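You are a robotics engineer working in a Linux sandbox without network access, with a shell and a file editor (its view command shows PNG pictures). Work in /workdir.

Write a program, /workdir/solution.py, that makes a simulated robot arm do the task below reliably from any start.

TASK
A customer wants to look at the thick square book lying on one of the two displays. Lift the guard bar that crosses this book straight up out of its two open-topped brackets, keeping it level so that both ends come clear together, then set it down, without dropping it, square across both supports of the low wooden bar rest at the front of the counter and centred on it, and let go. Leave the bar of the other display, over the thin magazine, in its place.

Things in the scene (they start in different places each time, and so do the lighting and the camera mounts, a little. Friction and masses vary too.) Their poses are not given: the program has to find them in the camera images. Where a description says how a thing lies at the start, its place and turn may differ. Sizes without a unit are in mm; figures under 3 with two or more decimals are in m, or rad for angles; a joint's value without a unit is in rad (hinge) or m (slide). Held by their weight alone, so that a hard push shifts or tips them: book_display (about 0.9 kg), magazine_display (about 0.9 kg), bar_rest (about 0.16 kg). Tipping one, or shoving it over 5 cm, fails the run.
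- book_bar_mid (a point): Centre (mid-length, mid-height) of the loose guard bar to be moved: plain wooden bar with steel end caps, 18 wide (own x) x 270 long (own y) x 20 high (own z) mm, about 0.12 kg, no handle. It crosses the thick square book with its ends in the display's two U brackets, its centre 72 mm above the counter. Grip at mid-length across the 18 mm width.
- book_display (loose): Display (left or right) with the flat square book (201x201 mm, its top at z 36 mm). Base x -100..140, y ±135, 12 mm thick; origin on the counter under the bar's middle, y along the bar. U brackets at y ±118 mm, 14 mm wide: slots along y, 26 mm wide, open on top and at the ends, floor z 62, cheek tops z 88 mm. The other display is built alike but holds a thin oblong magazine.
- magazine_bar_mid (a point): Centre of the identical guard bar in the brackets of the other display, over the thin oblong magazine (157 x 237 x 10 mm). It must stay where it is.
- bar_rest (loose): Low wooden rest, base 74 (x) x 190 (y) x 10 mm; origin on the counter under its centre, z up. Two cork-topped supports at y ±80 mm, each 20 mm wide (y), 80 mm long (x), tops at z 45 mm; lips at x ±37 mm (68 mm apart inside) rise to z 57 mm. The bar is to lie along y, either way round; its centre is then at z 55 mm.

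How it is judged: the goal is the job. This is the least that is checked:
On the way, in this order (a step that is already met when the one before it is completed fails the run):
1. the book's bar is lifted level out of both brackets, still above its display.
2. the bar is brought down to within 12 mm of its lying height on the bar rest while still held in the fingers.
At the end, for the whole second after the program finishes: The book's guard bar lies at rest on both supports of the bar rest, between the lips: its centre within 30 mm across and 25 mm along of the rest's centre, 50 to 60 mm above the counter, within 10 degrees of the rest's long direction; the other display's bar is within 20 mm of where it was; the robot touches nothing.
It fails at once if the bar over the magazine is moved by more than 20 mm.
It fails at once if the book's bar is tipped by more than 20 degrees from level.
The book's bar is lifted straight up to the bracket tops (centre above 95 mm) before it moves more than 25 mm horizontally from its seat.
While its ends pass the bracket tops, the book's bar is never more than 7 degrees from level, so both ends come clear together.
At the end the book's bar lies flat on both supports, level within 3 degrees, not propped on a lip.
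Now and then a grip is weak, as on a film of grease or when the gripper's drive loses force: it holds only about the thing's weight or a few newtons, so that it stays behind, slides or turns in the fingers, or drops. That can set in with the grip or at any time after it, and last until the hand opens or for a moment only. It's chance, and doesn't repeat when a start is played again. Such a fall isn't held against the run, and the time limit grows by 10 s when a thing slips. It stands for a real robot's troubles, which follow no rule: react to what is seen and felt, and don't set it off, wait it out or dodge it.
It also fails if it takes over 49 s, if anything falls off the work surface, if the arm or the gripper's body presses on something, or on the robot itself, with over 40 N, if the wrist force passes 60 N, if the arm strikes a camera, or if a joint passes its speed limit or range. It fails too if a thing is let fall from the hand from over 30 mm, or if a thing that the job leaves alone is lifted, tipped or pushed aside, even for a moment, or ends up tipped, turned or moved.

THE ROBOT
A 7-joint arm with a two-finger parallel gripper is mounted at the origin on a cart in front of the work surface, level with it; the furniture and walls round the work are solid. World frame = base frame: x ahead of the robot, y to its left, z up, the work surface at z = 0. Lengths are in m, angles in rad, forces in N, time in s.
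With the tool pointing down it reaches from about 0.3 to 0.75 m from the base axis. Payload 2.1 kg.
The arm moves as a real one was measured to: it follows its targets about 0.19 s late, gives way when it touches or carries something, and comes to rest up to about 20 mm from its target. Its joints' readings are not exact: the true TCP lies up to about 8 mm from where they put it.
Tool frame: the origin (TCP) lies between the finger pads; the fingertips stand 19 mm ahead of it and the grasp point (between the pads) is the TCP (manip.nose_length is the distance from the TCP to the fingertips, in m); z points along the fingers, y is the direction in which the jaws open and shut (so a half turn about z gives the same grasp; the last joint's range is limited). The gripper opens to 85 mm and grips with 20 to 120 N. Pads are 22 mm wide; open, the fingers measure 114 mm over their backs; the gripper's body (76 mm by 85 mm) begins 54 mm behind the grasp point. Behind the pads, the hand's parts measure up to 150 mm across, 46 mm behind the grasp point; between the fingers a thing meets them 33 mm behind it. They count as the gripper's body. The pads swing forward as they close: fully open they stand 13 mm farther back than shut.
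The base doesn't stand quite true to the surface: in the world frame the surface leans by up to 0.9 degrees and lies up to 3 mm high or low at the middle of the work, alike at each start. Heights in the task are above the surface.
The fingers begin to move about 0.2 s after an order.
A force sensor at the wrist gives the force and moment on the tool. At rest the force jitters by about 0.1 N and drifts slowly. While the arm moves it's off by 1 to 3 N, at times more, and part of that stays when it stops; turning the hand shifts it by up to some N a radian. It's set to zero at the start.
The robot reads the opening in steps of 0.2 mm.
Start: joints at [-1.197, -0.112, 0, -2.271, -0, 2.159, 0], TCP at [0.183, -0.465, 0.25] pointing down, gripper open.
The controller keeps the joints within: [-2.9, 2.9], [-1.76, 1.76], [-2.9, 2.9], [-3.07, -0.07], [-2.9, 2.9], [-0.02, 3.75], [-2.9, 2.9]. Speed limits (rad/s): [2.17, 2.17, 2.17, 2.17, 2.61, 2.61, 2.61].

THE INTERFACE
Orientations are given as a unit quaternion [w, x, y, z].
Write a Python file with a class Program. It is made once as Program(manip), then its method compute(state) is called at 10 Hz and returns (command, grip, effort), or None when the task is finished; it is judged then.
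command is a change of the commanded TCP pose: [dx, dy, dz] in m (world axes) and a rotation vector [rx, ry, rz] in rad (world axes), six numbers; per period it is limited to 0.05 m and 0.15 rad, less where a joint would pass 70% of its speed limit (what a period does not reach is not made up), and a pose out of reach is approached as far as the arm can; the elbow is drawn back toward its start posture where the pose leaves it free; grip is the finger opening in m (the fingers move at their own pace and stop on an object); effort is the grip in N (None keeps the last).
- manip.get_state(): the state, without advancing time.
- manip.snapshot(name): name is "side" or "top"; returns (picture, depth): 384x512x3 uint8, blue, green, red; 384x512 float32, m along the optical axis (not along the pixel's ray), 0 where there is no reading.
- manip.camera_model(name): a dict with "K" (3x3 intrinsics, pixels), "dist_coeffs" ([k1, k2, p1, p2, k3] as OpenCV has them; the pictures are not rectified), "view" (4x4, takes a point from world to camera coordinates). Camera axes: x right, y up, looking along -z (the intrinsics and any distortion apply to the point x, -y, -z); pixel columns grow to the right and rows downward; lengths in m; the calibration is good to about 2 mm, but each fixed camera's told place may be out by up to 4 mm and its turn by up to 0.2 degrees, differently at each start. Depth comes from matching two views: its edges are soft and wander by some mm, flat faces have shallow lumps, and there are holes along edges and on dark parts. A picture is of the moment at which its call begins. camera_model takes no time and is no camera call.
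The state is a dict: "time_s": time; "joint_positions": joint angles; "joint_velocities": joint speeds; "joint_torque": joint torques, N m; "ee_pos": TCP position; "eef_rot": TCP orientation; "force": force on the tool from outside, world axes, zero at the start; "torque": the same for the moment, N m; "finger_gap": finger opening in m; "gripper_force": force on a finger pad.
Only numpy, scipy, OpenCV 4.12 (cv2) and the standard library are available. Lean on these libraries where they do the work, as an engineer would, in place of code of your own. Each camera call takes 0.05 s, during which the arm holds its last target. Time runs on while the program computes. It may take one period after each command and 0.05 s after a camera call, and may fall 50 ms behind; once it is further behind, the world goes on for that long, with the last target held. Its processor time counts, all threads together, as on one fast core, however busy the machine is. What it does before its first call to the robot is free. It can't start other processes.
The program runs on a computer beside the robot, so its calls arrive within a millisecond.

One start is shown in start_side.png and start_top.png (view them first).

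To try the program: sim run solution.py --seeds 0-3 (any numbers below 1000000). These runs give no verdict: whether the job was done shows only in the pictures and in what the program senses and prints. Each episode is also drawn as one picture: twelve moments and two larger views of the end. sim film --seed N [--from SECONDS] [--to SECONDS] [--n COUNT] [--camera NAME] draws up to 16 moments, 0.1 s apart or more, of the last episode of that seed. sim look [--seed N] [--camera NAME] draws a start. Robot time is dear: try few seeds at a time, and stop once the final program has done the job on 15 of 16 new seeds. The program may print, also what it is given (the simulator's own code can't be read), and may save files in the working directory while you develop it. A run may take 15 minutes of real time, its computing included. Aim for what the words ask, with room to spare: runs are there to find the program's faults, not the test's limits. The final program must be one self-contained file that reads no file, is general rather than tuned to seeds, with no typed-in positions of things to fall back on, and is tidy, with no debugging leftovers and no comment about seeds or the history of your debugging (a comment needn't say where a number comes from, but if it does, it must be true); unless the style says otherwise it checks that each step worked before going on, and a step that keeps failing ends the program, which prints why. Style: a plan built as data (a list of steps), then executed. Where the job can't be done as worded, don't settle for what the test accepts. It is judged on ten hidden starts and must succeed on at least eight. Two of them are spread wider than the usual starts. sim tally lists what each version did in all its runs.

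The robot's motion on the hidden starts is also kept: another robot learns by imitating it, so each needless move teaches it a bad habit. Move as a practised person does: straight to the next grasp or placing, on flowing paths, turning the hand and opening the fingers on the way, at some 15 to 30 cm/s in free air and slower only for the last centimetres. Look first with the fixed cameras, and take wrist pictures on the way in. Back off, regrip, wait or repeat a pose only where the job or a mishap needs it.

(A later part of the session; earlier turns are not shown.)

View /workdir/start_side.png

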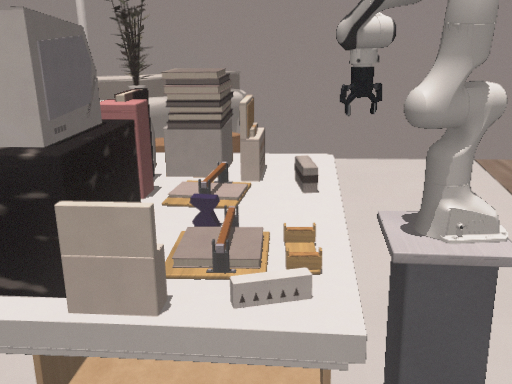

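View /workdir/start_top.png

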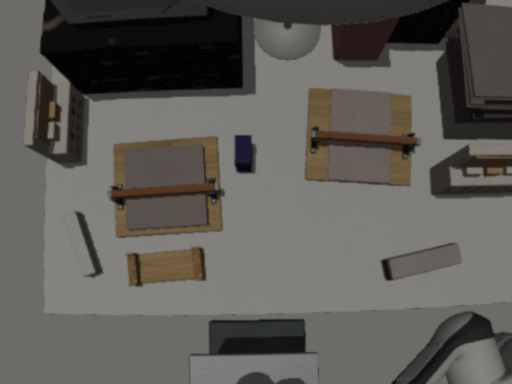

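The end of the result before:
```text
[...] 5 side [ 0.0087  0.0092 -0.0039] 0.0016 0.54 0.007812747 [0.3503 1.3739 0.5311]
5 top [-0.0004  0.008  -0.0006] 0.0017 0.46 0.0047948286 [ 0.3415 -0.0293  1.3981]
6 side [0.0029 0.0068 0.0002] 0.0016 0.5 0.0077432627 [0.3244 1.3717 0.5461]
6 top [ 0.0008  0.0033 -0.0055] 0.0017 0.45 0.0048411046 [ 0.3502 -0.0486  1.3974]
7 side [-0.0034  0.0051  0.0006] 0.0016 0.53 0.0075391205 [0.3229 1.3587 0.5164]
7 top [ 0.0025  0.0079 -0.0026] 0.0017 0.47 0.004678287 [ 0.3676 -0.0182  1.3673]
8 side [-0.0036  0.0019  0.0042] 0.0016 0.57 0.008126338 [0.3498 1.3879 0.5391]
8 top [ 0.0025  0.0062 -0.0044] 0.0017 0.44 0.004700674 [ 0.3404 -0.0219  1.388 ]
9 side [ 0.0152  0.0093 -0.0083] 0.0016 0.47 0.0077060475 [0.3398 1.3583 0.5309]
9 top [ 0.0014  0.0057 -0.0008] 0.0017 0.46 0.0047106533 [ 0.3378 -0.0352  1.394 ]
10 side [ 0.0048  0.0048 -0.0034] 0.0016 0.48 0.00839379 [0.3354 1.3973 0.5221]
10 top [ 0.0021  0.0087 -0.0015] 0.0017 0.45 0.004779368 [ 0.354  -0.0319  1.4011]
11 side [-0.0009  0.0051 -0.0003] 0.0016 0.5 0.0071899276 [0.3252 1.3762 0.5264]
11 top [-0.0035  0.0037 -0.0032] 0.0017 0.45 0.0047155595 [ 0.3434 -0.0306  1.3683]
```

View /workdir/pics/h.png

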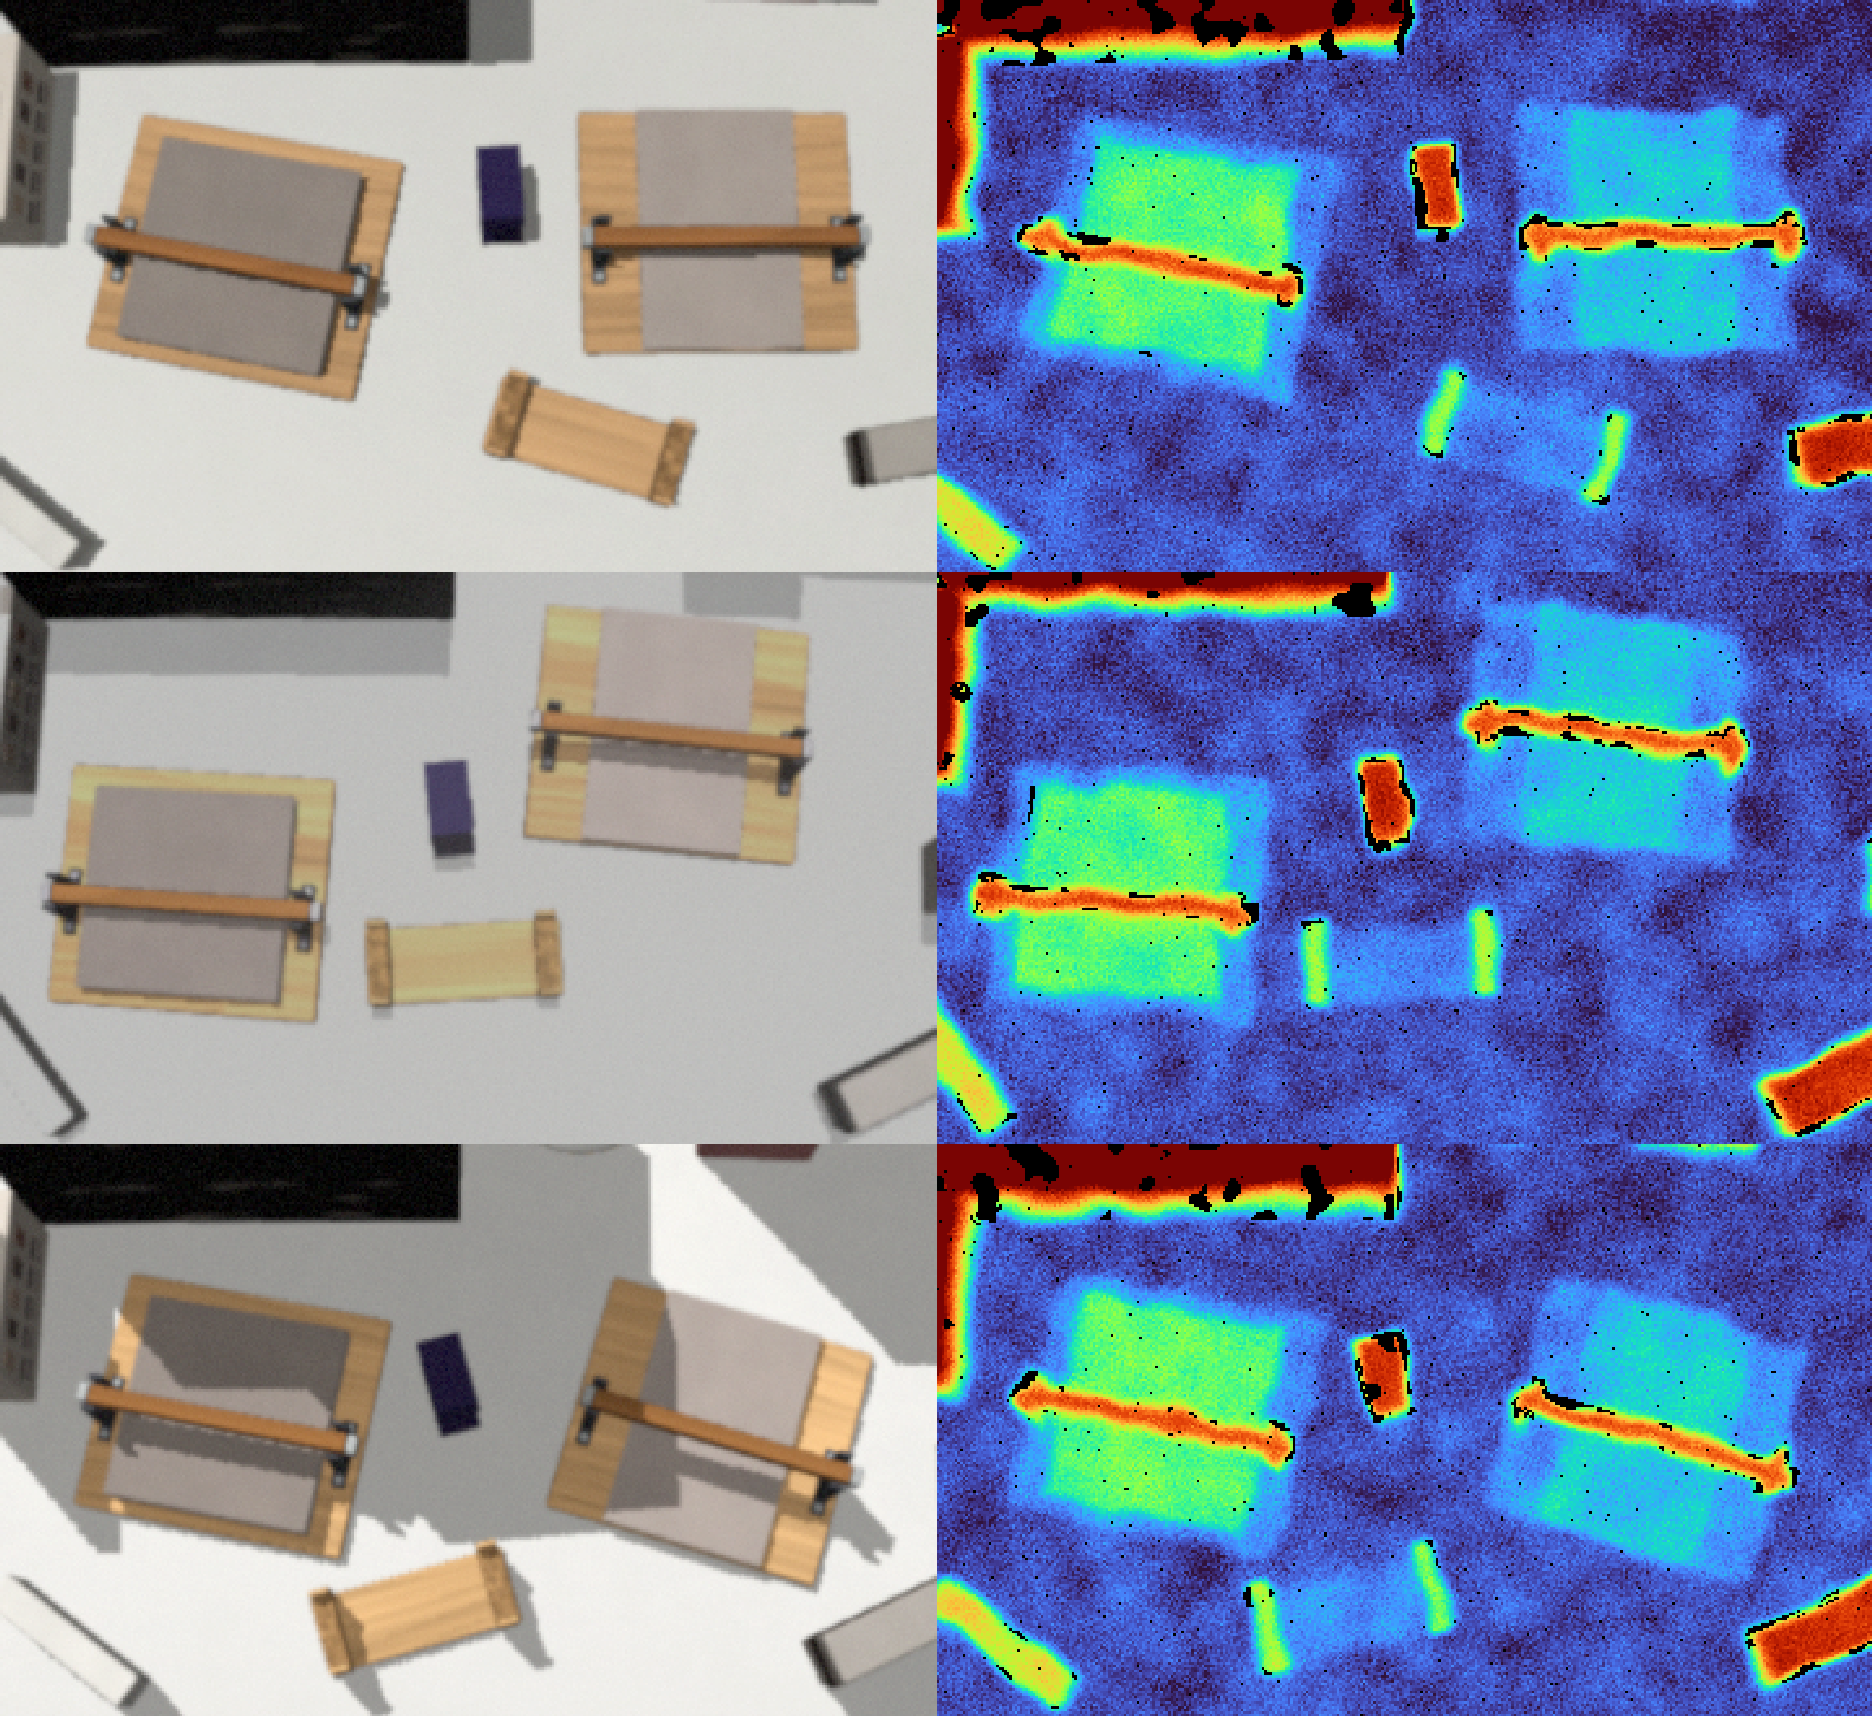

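```bash
cd /workdir; cat > v3.py <<'E'
import pickle,numpy as np,cv2
D=[pickle.load(open(f'data/s{i}.pkl','rb')) for i in range(12)]
rows=[]
for i in(0,6,7,10,11):
    im=D[i]['top'][0][0].astype(np.float32)+2
    w=np.median(im[250:290,130:380].reshape(-1,3),0); print(w); im=im/w
    a=np.log(im[...,2]/im[...,1]); b=np.log(im[...,2]/im[...,0])
    f=lambda x,s:cv2.applyColorMap(np.clip(x/s*255,0,255).astype(np.uint8),cv2.COLORMAP_TURBO)[60:270,70:430]
    rows.append(cv2.resize(np.hstack([f(a,.8),f(b,1.6)]),None,fx=2,fy=2,interpolation=cv2.INTER_NEAREST))
cv2.imwrite('pics/h.png',np.vstack(rows))
E
python3 v3.py
```

View /workdir/pics/h.png

```text
[120. 123. 123.]
[107. 108. 108.]
[109. 111. 110.]
[122. 126. 128.]
[132. 135. 135.]
```

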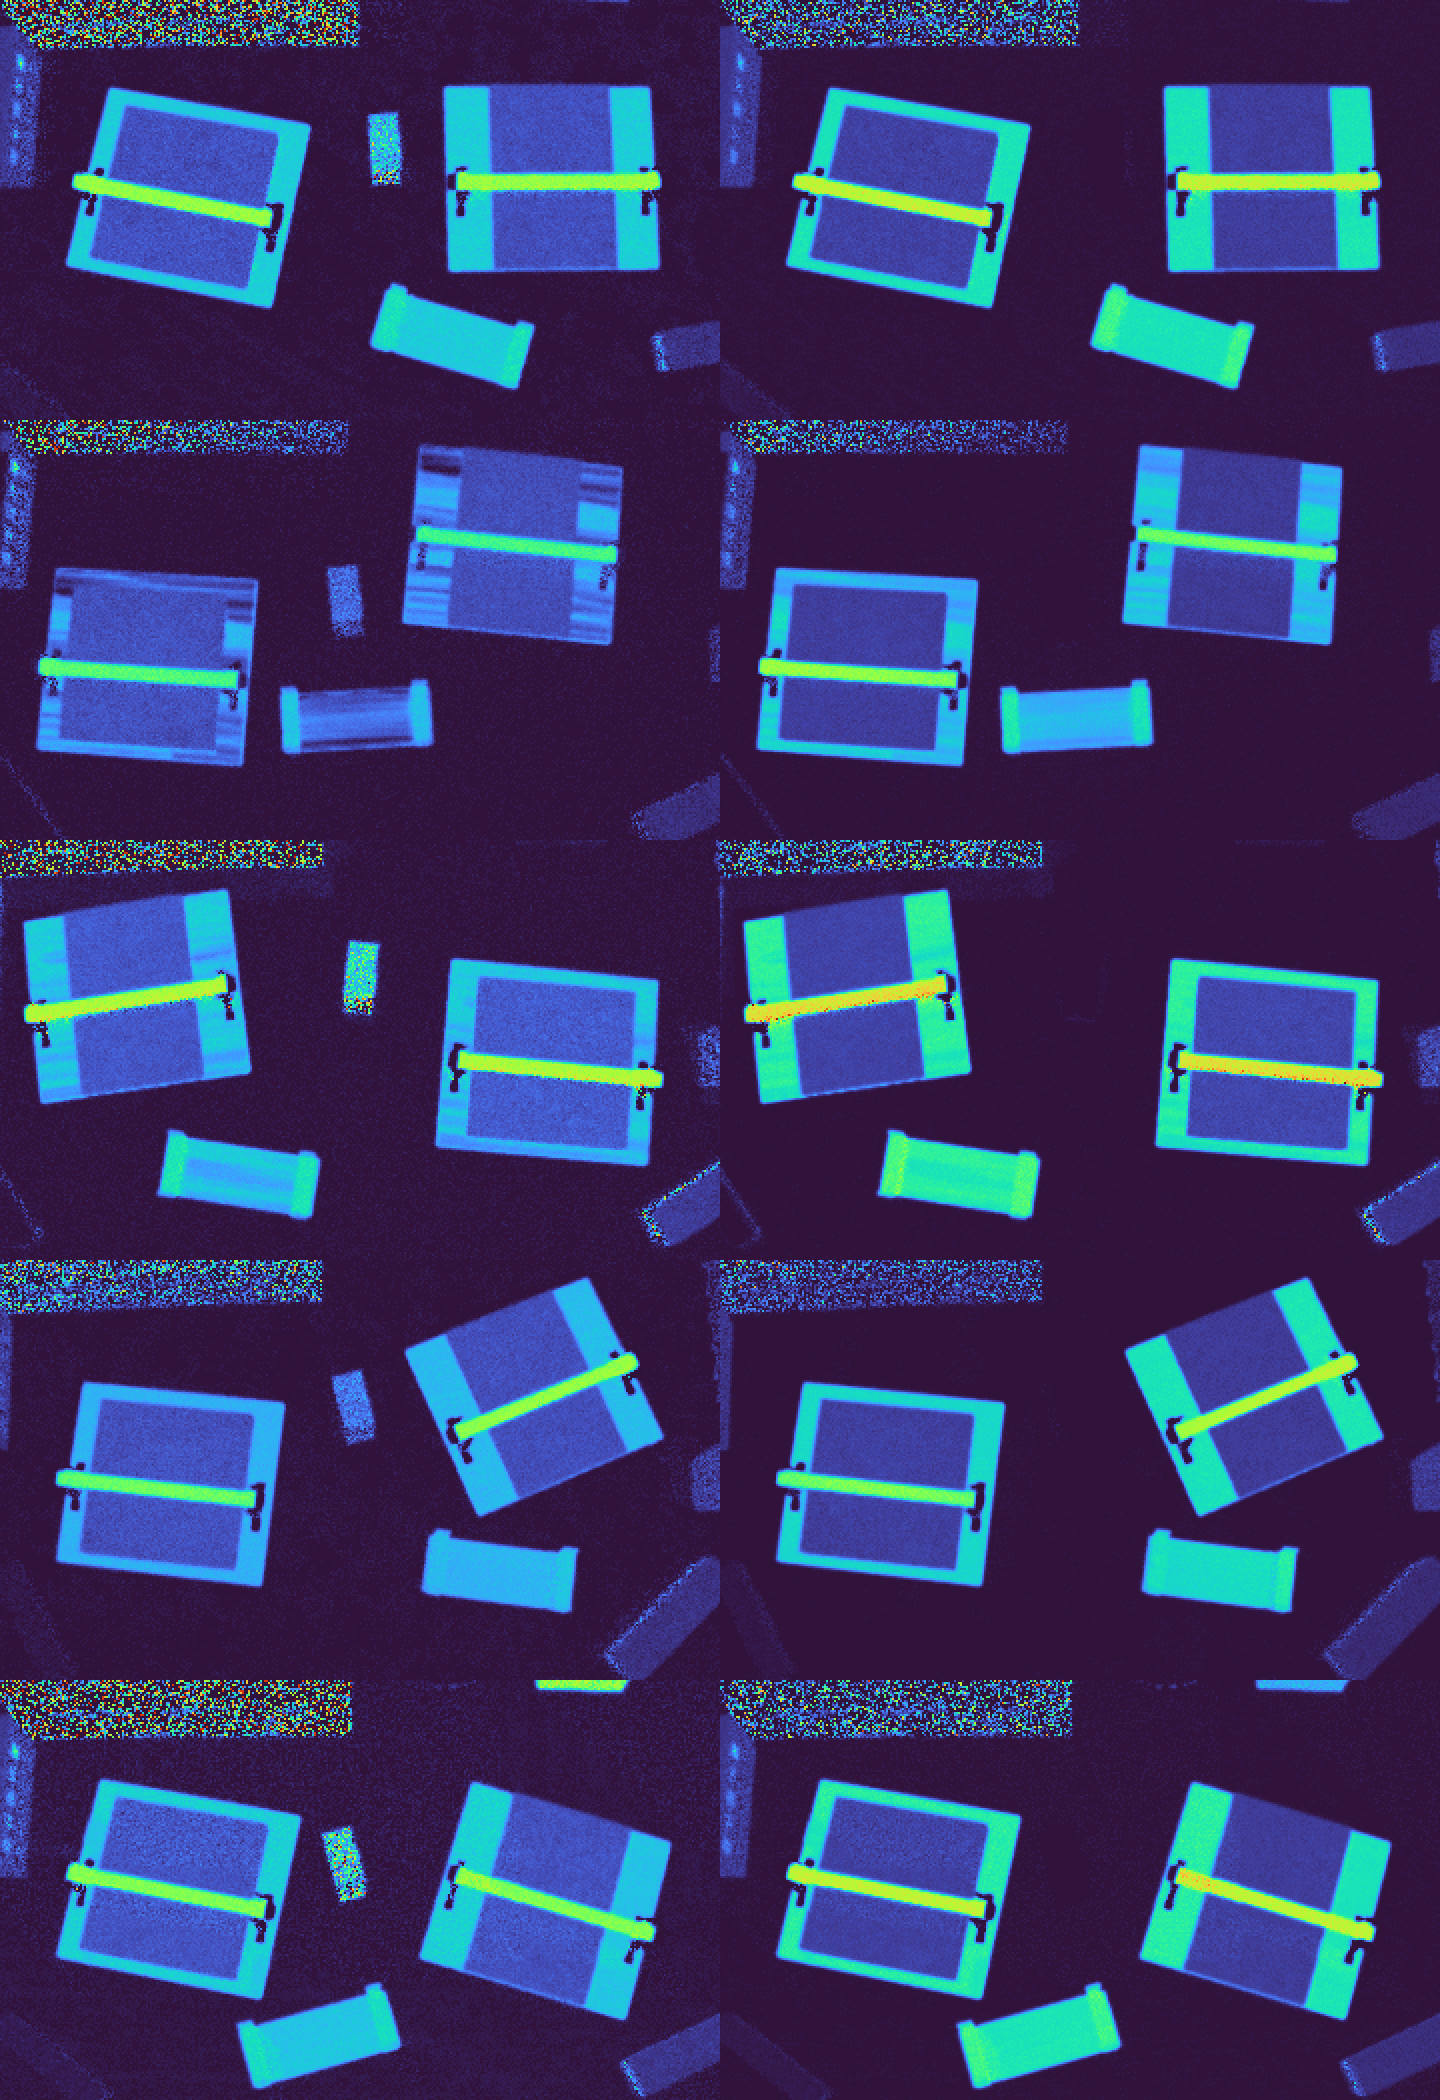

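```bash
cd /workdir; cat > percep.py <<'E'
"""Move the guard bar from the book's display to the bar rest."""
from collections import deque
from dataclasses import dataclass

import cv2
import numpy as np
from scipy import ndimage
from scipy.interpolate import BSpline
from scipy.spatial.transform import Rotation
from scipy.stats import siegelslopes

# The things, in m.
BAR_LENGTH, BAR_WIDTH, BAR_HEIGHT = 0.270, 0.018, 0.020
SEAT_HEIGHT = 0.072         # bar's centre in the brackets
BRACKET_TOP = 0.088
BOOK_TOP, MAGAZINE_TOP = 0.036, 0.022
SUPPORT_SPACING = 0.160
LYING_HEIGHT = 0.055        # bar's centre on the rest

UP = np.array([0.0, 0.0, 1.0])


class StepFailed(Exception):
    """A step's check did not hold; the text says why."""


@dataclass
class Pose:
    """Centre and long direction (a unit vector) of a long thing."""
    centre: np.ndarray
    axis: np.ndarray

    @property
    def across(self):
        return unit(np.cross(self.axis, UP))

    @property
    def tilt(self):
        return abs(np.arcsin(self.axis[2]))

    def offsets(self, points):
        """Horizontal offsets of points from the centre: (along, across)."""
        delta = points[..., :2] - self.centre[:2]
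        return delta @ unit(self.axis[:2]), delta @ self.across[:2]

    def covers(self, points, half_length, half_width):
        along, across = self.offsets(points)
        return (abs(along) < half_length) & (abs(across) < half_width)


def unit(vector):
    return vector / np.linalg.norm(vector)


def fit_pose(points, norm=cv2.DIST_L2):
    """The level line through points as seen from above."""
    dx, dy, x, y = cv2.fitLine(np.float32(points[:, :2] * 1000), norm, 0, 0.01, 0.001).ravel()
    return Pose(np.array([x / 1000, y / 1000, points[:, 2].mean()]),
                np.array([dx, dy, 0.0]) * np.copysign(1.0, dy))


def blobs(mask, min_area):
    """The connected parts of a mask, as masks."""
    count, labels, stats, _ = cv2.connectedComponentsWithStats(np.uint8(mask))
    return [labels == i for i in range(1, count) if stats[i, cv2.CC_STAT_AREA] >= min_area]


class Camera:
    """Geometry of a fixed camera."""

    def __init__(self, manip, name):
        self.manip, self.name = manip, name
        model = manip.camera_model(name)
        self.intrinsics = np.asarray(model["K"], float)
        self.distortion = np.asarray(model["dist_coeffs"], float)
        self.from_world = np.diag([1.0, -1.0, -1.0, 1.0]) @ model["view"]
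        to_world = np.linalg.inv(self.from_world)
        self.origin = to_world[:3, 3]
        pixels = np.dstack(np.meshgrid(np.arange(512.0), np.arange(384.0)))
        ideal = cv2.undistortPoints(pixels.reshape(-1, 1, 2), self.intrinsics, self.distortion)
        rays = np.dstack([ideal.reshape(pixels.shape), np.ones(pixels.shape[:2])])
        self.rays = rays @ to_world[:3, :3].T

    def project(self, points):
        local = points @ self.from_world[:3, :3].T + self.from_world[:3, 3]
        pixels, _ = cv2.projectPoints(local.reshape(-1, 3), np.zeros(3), np.zeros(3),
                                      self.intrinsics, self.distortion)
        return pixels.reshape(*points.shape[:-1], 2)


class View:
    """One picture: each pixel's place, height above the counter and colour."""

    def __init__(self, camera):
        self.camera = camera
        picture, depth = camera.manip.snapshot(camera.name)
        self.valid = depth > 0
        self.points = camera.origin + camera.rays * depth[..., None]
        x, y, z = np.moveaxis(self.points, -1, 0)
        counter = self.valid & (abs(z) < 0.02) & (x > 0.25) & (np.hypot(x, y) < 0.85)
        self.plane = self._fit_counter(self.points[counter][::7])
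        self.height = np.where(self.valid, z - self.counter_z(self.points), np.nan)
        # Ratios of colours, relative to the counter's, are the same in light and shade.
        smooth = cv2.GaussianBlur(np.float32(picture), (3, 3), 0.6) + 2
        white = np.median(smooth[counter][::7], axis=0)
        blue, green, red = np.moveaxis(np.log(smooth / white), -1, 0)
        lit = smooth[..., 2] > 20
        self.wood = lit & (red - blue > 0.22) & (green - blue > 0.12)
        self.redness = np.where(self.wood, red - green, 0.0)

    @staticmethod
    def _fit_counter(points):
        basis = np.c_[points[:, :2], np.ones(len(points))]
        plane = np.array([0.0, 0.0, np.median(points[:, 2])])
        for band in (0.008, 0.006, 0.005, 0.005, 0.005, 0.005):
            near = abs(points[:, 2] - basis @ plane) < band
            plane = np.linalg.lstsq(basis[near], points[near, 2], rcond=None)[0]
        return plane

    def counter_z(self, points):
        return points[..., :2] @ self.plane[:2] + self.plane[2]

    def at_height(self, mask, height):
        """Where the rays of some pixels reach a height above the counter."""
        rays, origin = self.camera.rays[mask], self.camera.origin
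        fall = rays[:, 2] - rays[:, :2] @ self.plane[:2]
        return origin + rays * ((height + self.counter_z(origin) - origin[2]) / fall)[:, None]

    def bars(self):
        """The guard bars in full view: red-brown strips of the right size."""
        levels = []
        for threshold in (0.28, 0.33, 0.38, 0.23, 0.44):
            levels = [np.median(self.redness[strip]) for strip in self._strips(threshold)]
            if levels:
                return [self._bar_pose(strip) for strip in self._strips(0.76 * np.mean(levels))]
        return []

    def _strips(self, threshold):
        for blob in blobs(self.redness > threshold, 300):
            if (blob & self.valid).sum() < 100:
                continue
            points = self.at_height(blob, np.nanmedian(self.height[blob]))
            along, across = fit_pose(points, cv2.DIST_HUBER).offsets(points)
            inside = abs(across) < 0.7 * BAR_WIDTH
            if inside.mean() > 0.8 and 0.8 < np.ptp(along[inside]) / BAR_LENGTH < 1.05:
                blob[blob] = inside
                yield blob

    def _bar_pose(self, strip):
        """Outline from the colours, which are sharp; height and slope from depth."""
        crest = ndimage.binary_erosion(strip, iterations=2) & self.valid
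        line = fit_pose(self.points[crest])
        slope, top = siegelslopes(self.height[crest][::2], line.offsets(self.points[crest])[0][::2])
        if abs(slope) < 0.05:
            slope = 0.0
        points = self.at_height(strip, top)
        for _ in range(2):
            points = self.at_height(strip, top - BAR_HEIGHT / 4 + slope * line.offsets(points)[0])
        pose = fit_pose(points)
        middle = np.percentile(pose.offsets(points)[0], [1.5, 98.5]).mean()
        axis = pose.axis + UP * slope * np.sign(pose.axis @ line.axis)
        return Pose(pose.centre + middle * axis - UP * BAR_HEIGHT / 4, unit(axis))

    def height_beside(self, bar):
        """Height of the reading matter that a seated bar crosses."""
        beside = bar.covers(self.points, 0.06, 0.07) & ~bar.covers(self.points, 0.06, 0.03)
        return np.nanmedian(self.height[beside])

    def rest(self):
        """The bar rest: two wooden supports with a low wooden base between them."""
        raised = self.wood & (self.height > 0.030) & (self.height < 0.065)
        supports = [self.points[blob].mean(axis=0) for blob in blobs(raised, 80)]
        wood = self.at_height(self.wood, 0.02)
        wood_height = self.height[self.wood]
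        found = []
        for first, second in combinations(supports, 2):
            misfit = abs(np.linalg.norm(first - second) - SUPPORT_SPACING)
            if misfit > 0.02:
                continue
            pose = Pose((first + second) / 2, unit(first - second))
            base = pose.covers(wood, 0.05, 0.025)
            if base.sum() > 400 and np.nanmedian(wood_height[base]) < 0.02:
                found.append((misfit, pose))
        if not found:
            return None
        pose = min(found, key=lambda item: item[0])[1]
        for _ in range(4):
            pose = fit_pose(wood[pose.covers(wood, 0.105, 0.048)])
        return pose
E
sed -i 's/^from dataclasses import dataclass/&\nfrom itertools import combinations/' percep.py
cat > t1.py <<'E'
import pickle,time,numpy as np,cv2
from percep import *
np.set_printoptions(precision=4,suppress=True,linewidth=200)
class M:
    def __init__(s,d,k): s.d=d;s.k=k
    def camera_model(s,n): return s.d[n+'_m']
    def snapshot(s,n): return s.d[n][s.k]
ims=[];sd=[]
for i in range(12):
  d=pickle.load(open(f'data/s{i}.pkl','rb'))
  for k in(0,1):
    c=Camera(M(d,k),'top'); t=time.process_time(); v=View(c); B=v.bars(); r=v.rest(); hb=[v.height_beside(b) for b in B]; t=time.process_time()-t
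    f=lambda b:'%s h%.1f y%.1f t%.1f'%((b.centre[:2]*1e3).round(1),1e3*(b.centre[2]-v.counter_z(b.centre)),np.degrees(np.arctan2(-b.axis[0],b.axis[1])),np.degrees(b.tilt))
    print(i,'%.2f'%t,[f(b) for b in B],np.array(hb),f(r),v.plane,v.counter_z(np.array([.5,0])).round(4))
  im=cv2.resize(cv2.convertScaleAbs(d['top'][1][0],alpha=1.7),None,fx=2,fy=2)
  for p,l,w,dz in[(b,.135,.009,.01) for b in B]+[(r,.09,.04,.03)]:
    P=np.array([p.centre+a*l*p.axis+b*w*p.across+UP*dz for a,b in((1,1),(1,-1),(-1,-1),(-1,1))])
    cv2.polylines(im,[np.int32((c.project(P)*2+.5)*16)],True,(0,255,0),1,cv2.LINE_AA,4)
  ims.append(im[120:540,150:850])
cv2.imwrite('pics/h.png',np.vstack([np.hstack(ims[r*3:r*3+3]) for r in range(4)]))
E
OMP_NUM_THREADS=1 python3 t1.py
```

View /workdir/pics/h.png

```text
0 0.05 ['[615.1 238.5] h68.2 y-11.2 t0.0', '[ 639.4 -230.9] h67.0 y0.8 t0.0'] [0.036  0.0221] [ 453.4 -102.4] h20.0 y-16.3 t0.0 [-0.0018  0.0059 -0.0039] -0.0048
0 0.04 ['[615.  238.5] h68.9 y-11.2 t0.0', '[ 639.2 -230.8] h68.1 y0.8 t0.0'] [0.036  0.0231] [ 453.5 -102.4] h20.0 y-16.2 t0.0 [-0.0025  0.0055 -0.0036] -0.0048
1 0.04 ['[ 675.1 -159. ] h65.9 y10.2 t0.0', '[620.3 234.7] h66.2 y1.6 t0.0'] [0.0359 0.0213] [ 495.1 -163. ] h20.0 y8.7 t0.0 [-0.0024  0.008   0.0021] 0.0009
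1 0.04 ['[ 674.8 -159. ] h67.7 y10.2 t0.0', '[620.7 235. ] h64.5 y1.5 t0.0'] [0.0367 0.0216] [ 495. -163.] h20.0 y8.7 t0.0 [-0.0036  0.0081  0.0027] 0.0009
2 0.04 ['[637.5 268. ] h68.1 y-9.6 t0.0', '[ 609.9 -200.4] h69.1 y-11.5 t0.0'] [0.035 0.022] [ 439.2 -101.9] h20.0 y-5.3 t0.0 [-0.0016  0.0074 -0.0034] -0.0043
2 0.04 ['[637.3 268. ] h68.5 y-9.6 t0.0', '[ 610.  -200.7] h68.3 y-11.4 t0.0'] [0.0352 0.0229] [ 439.1 -101.9] h20.0 y-5.4 t0.0 [-0.0021  0.008  -0.0033] -0.0044
3 0.04 ['[ 665.4 -194.7] h67.0 y1.9 t0.0', '[637.8 231.9] h64.9 y-0.8 t0.0'] [0.0352 0.0216] [412.1 119.6] h20.0 y-17.2 t0.0 [-0.0019  0.004   0.0031] 0.0022
3 0.04 ['[ 665.9 -194.9] h65.3 y1.9 t0.0', '[637.6 232. ] h65.6 y-0.7 t0.0'] [0.0364 0.022 ] [412.1 119.6] h20.0 y-17.1 t0.0 [-0.0028  0.0029  0.0036] 0.0022
4 0.04 ['[ 713.5 -273. ] h67.7 y6.4 t0.0', '[645.6 168.3] h68.8 y-9.9 t0.0'] [0.0226 0.0354] [ 493.9 -176. ] h20.0 y7.0 t0.0 [-0.0035  0.0058 -0.0059] -0.0077
4 0.04 ['[ 713.4 -273. ] h67.0 y6.3 t0.0', '[645.2 168.2] h69.8 y-9.9 t0.0'] [0.022  0.0353] [ 493.9 -176. ] h20.0 y7.0 t0.0 [-0.0018  0.0054 -0.0065] -0.0074
5 0.04 ['[649.6 252.6] h65.4 y-10.5 t0.0', '[ 612.6 -164. ] h68.9 y-5.0 t0.0'] [0.0207 0.0379] [427.9  -6.8] h20.0 y1.9 t0.0 [-0.0028  0.0062  0.0003] -0.0011
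5 0.04 ['[649.8 252.8] h64.6 y-10.5 t0.0', '[ 612.6 -164.1] h68.6 y-5.0 t0.0'] [0.0202 0.0378] [428.   -6.8] h20.0 y1.9 t0.0 [-0.0023  0.0069  0.0001] -0.001
6 0.04 ['[ 695.  -202.5] h66.4 y-4.8 t0.0', '[523.5 262.5] h70.1 y-2.8 t0.0'] [0.0255 0.0352] [478.8  -6.7] h20.0 y4.5 t0.0 [-0.0008  0.0032 -0.0056] -0.006
6 0.04 ['[ 694.4 -202.4] h69.3 y-4.8 t0.0', '[523.6 262.9] h68.5 y-2.8 t0.0'] [0.0262 0.0342] [478.9  -6.8] h20.0 y4.6 t0.0 [-0.0024  0.0046 -0.0048] -0.006
7 0.04 ['[644.8 255.7] h67.5 y7.5 t0.0', '[ 553.  -266.6] h68.0 y-6.1 t0.0'] [0.0209 0.035 ] [435.6 122.4] h20.0 y-9.8 t0.0 [ 0.0007  0.007  -0.0035] -0.0032
7 0.04 ['[644.8 255.6] h67.2 y7.5 t0.0', '[ 552.8 -266.4] h69.2 y-6.0 t0.0'] [0.0225 0.0368] [435.6 122.2] h20.0 y-9.8 t0.0 [ 0.0009  0.0075 -0.0035] -0.0031
8 0.04 ['[ 661.5 -234.5] h65.8 y-15.8 t0.0', '[622.8 202.1] h69.9 y6.5 t0.0'] [0.0218 0.0351] [430.3  48.4] h20.0 y14.1 t0.0 [-0.0018  0.006  -0.0041] -0.005
8 0.04 ['[ 661.5 -234.5] h66.3 y-15.8 t0.0', '[622.9 202. ] h69.9 y6.5 t0.0'] [0.0223 0.0364] [430.3  48.3] h20.0 y14.1 t0.0 [-0.003   0.0059 -0.0034] -0.0049
9 0.04 ['[631.7 230.3] h66.5 y14.0 t0.0', '[ 563.4 -270.7] h67.4 y6.2 t0.0'] [0.0207 0.0363] [464.9   4.6] h20.0 y-7.8 t0.0 [-0.0011  0.0057 -0.0008] -0.0014
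9 0.04 ['[631.4 229.7] h67.8 y14.1 t0.0', '[ 563.5 -270.7] h67.1 y6.2 t0.0'] [0.0212 0.0353] [464.8   4.6] h20.0 y-7.8 t0.0 [-0.0006  0.0055 -0.0011] -0.0014
10 0.04 ['[ 676.7 -260.8] h68.3 y21.5 t0.0', '[573.2 225.8] h66.5 y-8.1 t0.0'] [0.0222 0.0369] [ 462.5 -197.2] h20.0 y-9.5 t0.0 [-0.0004  0.0096 -0.0021] -0.0023
10 0.04 ['[ 677.  -261.3] h68.0 y21.5 t0.0', '[573.  225.8] h68.2 y-8.2 t0.0'] [0.0216 0.0362] [ 462.5 -197.3] h20.0 y-9.5 t0.0 [-0.0023  0.0094 -0.0011] -0.0023
11 0.04 ['[602.9 234.4] h70.0 y-10.8 t0.0', '[ 590.7 -234.8] h66.8 y-16.3 t0.0'] [0.038  0.0227] [431.6  48.5] h20.0 y16.6 t0.0 [-0.0058  0.0046 -0.0009] -0.0038
11 0.04 ['[603.3 235.2] h68.2 y-10.7 t0.0', '[ 590.4 -234.9] h67.9 y-16.3 t0.0'] [0.0371 0.0236] [431.6  48.4] h20.0 y16.6 t0.0 [-0.0063  0.0053 -0.0005] -0.0036
```

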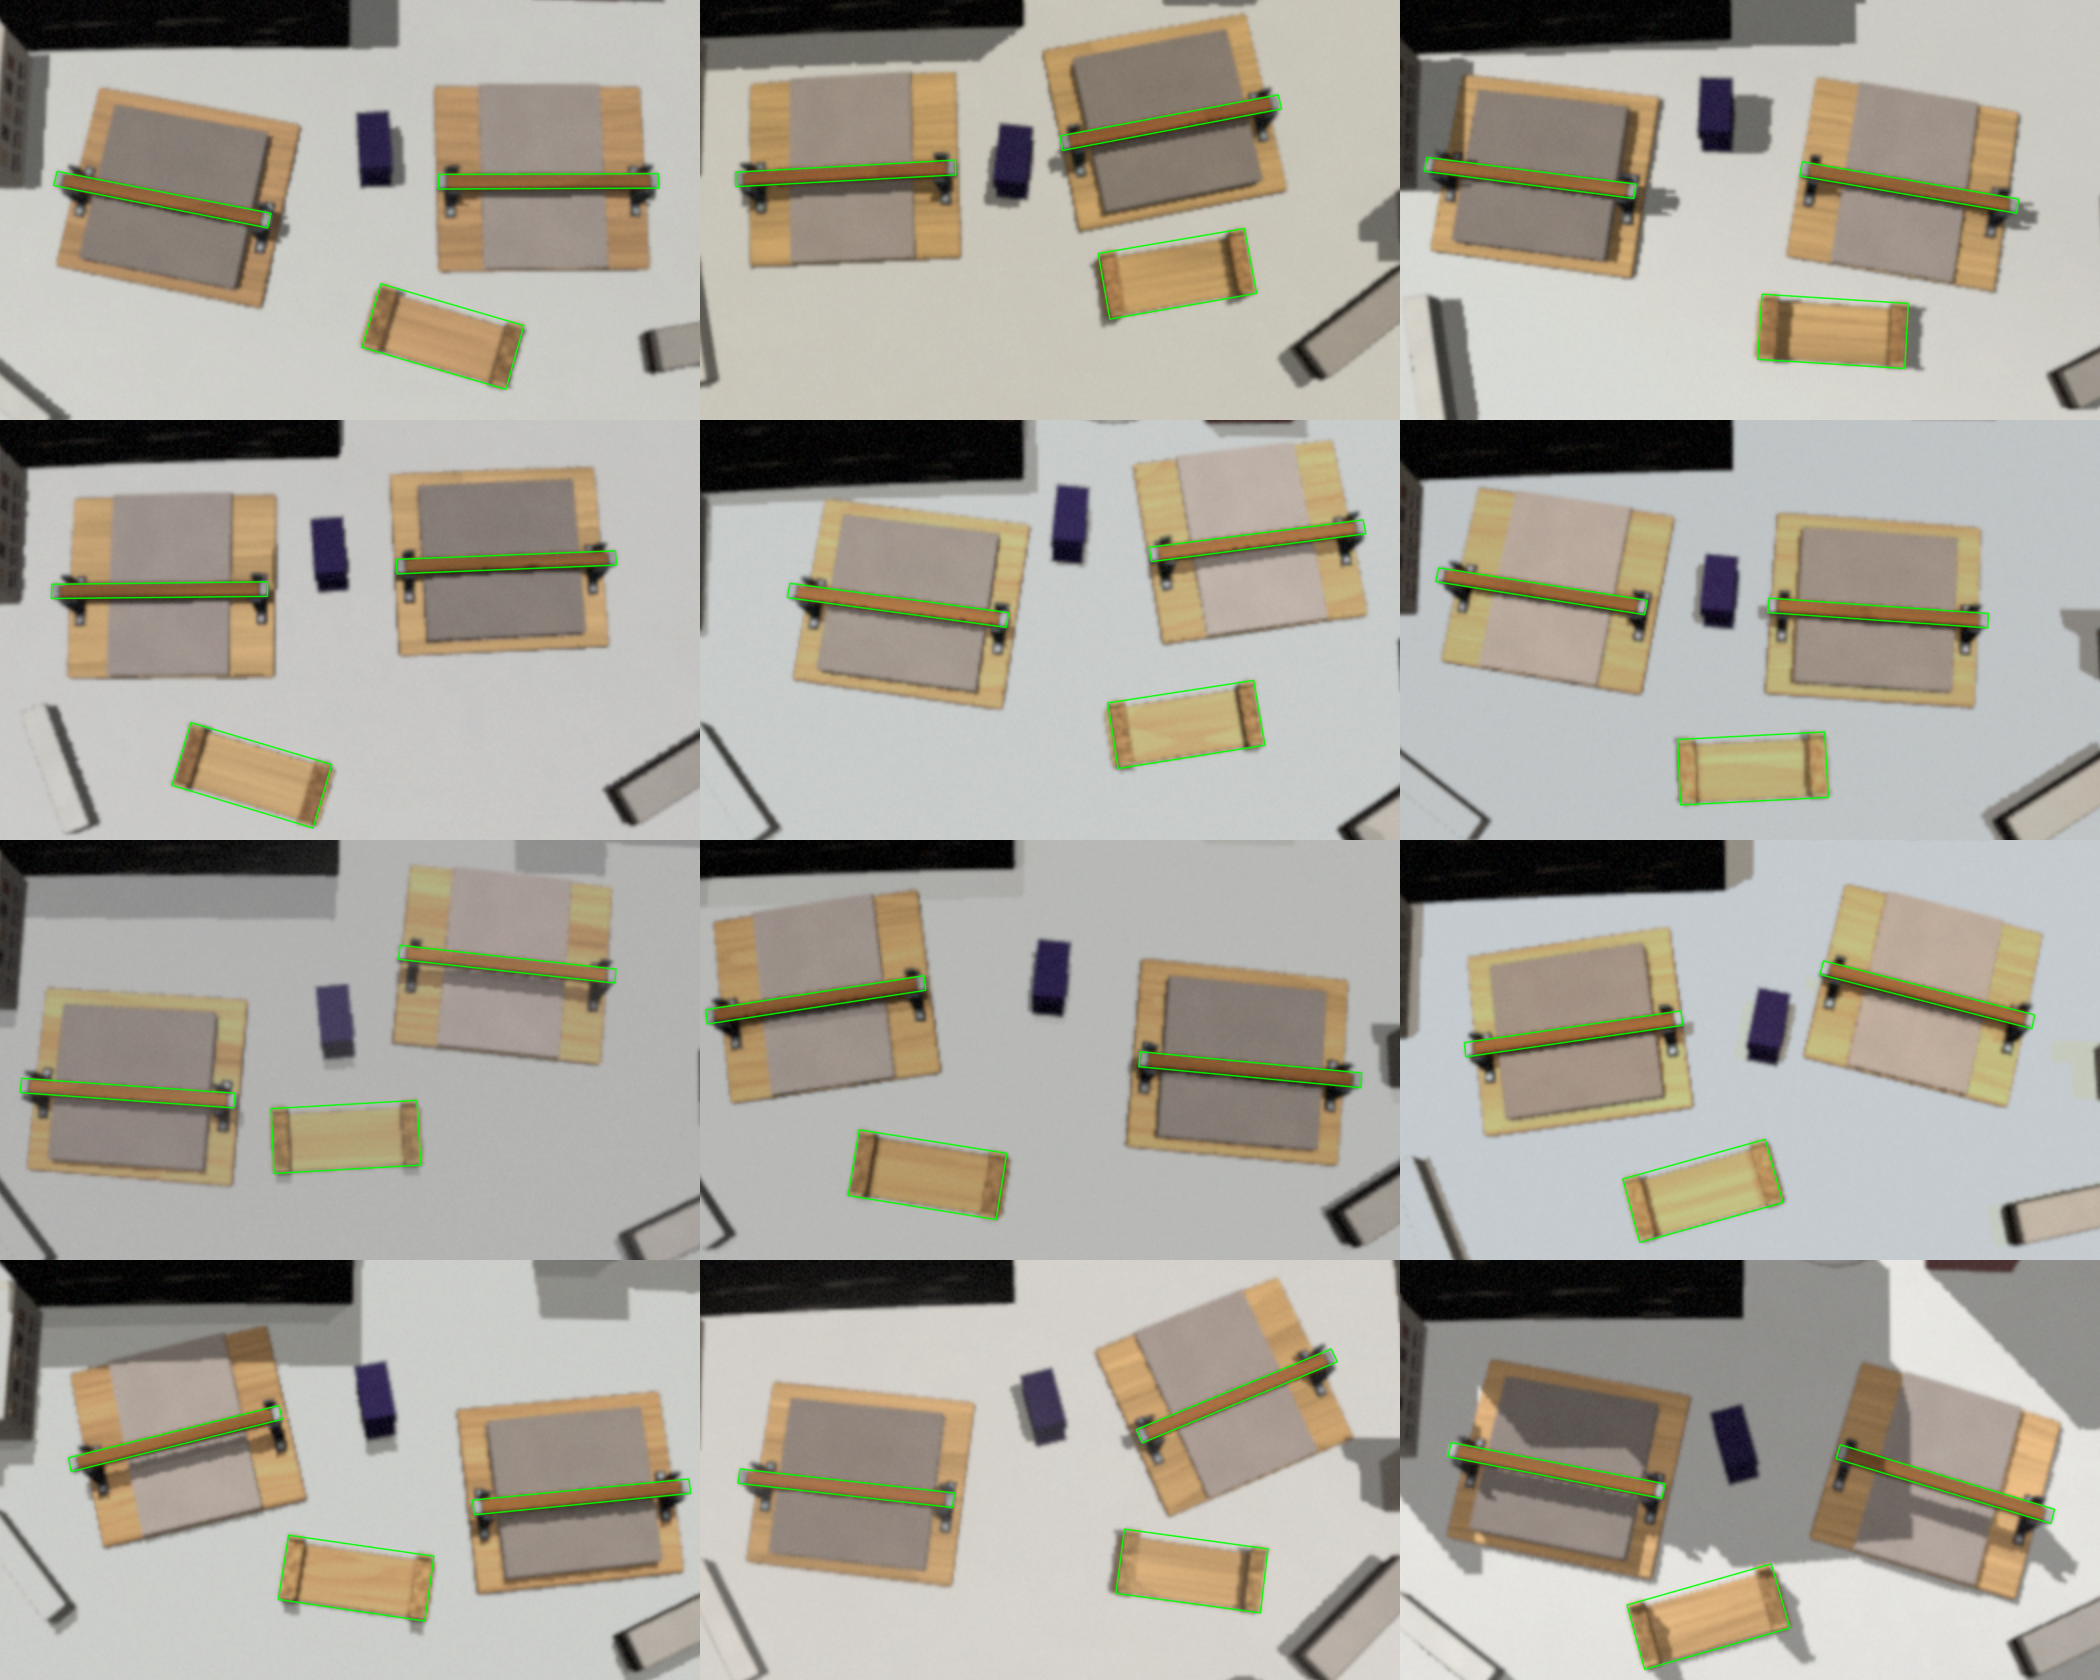

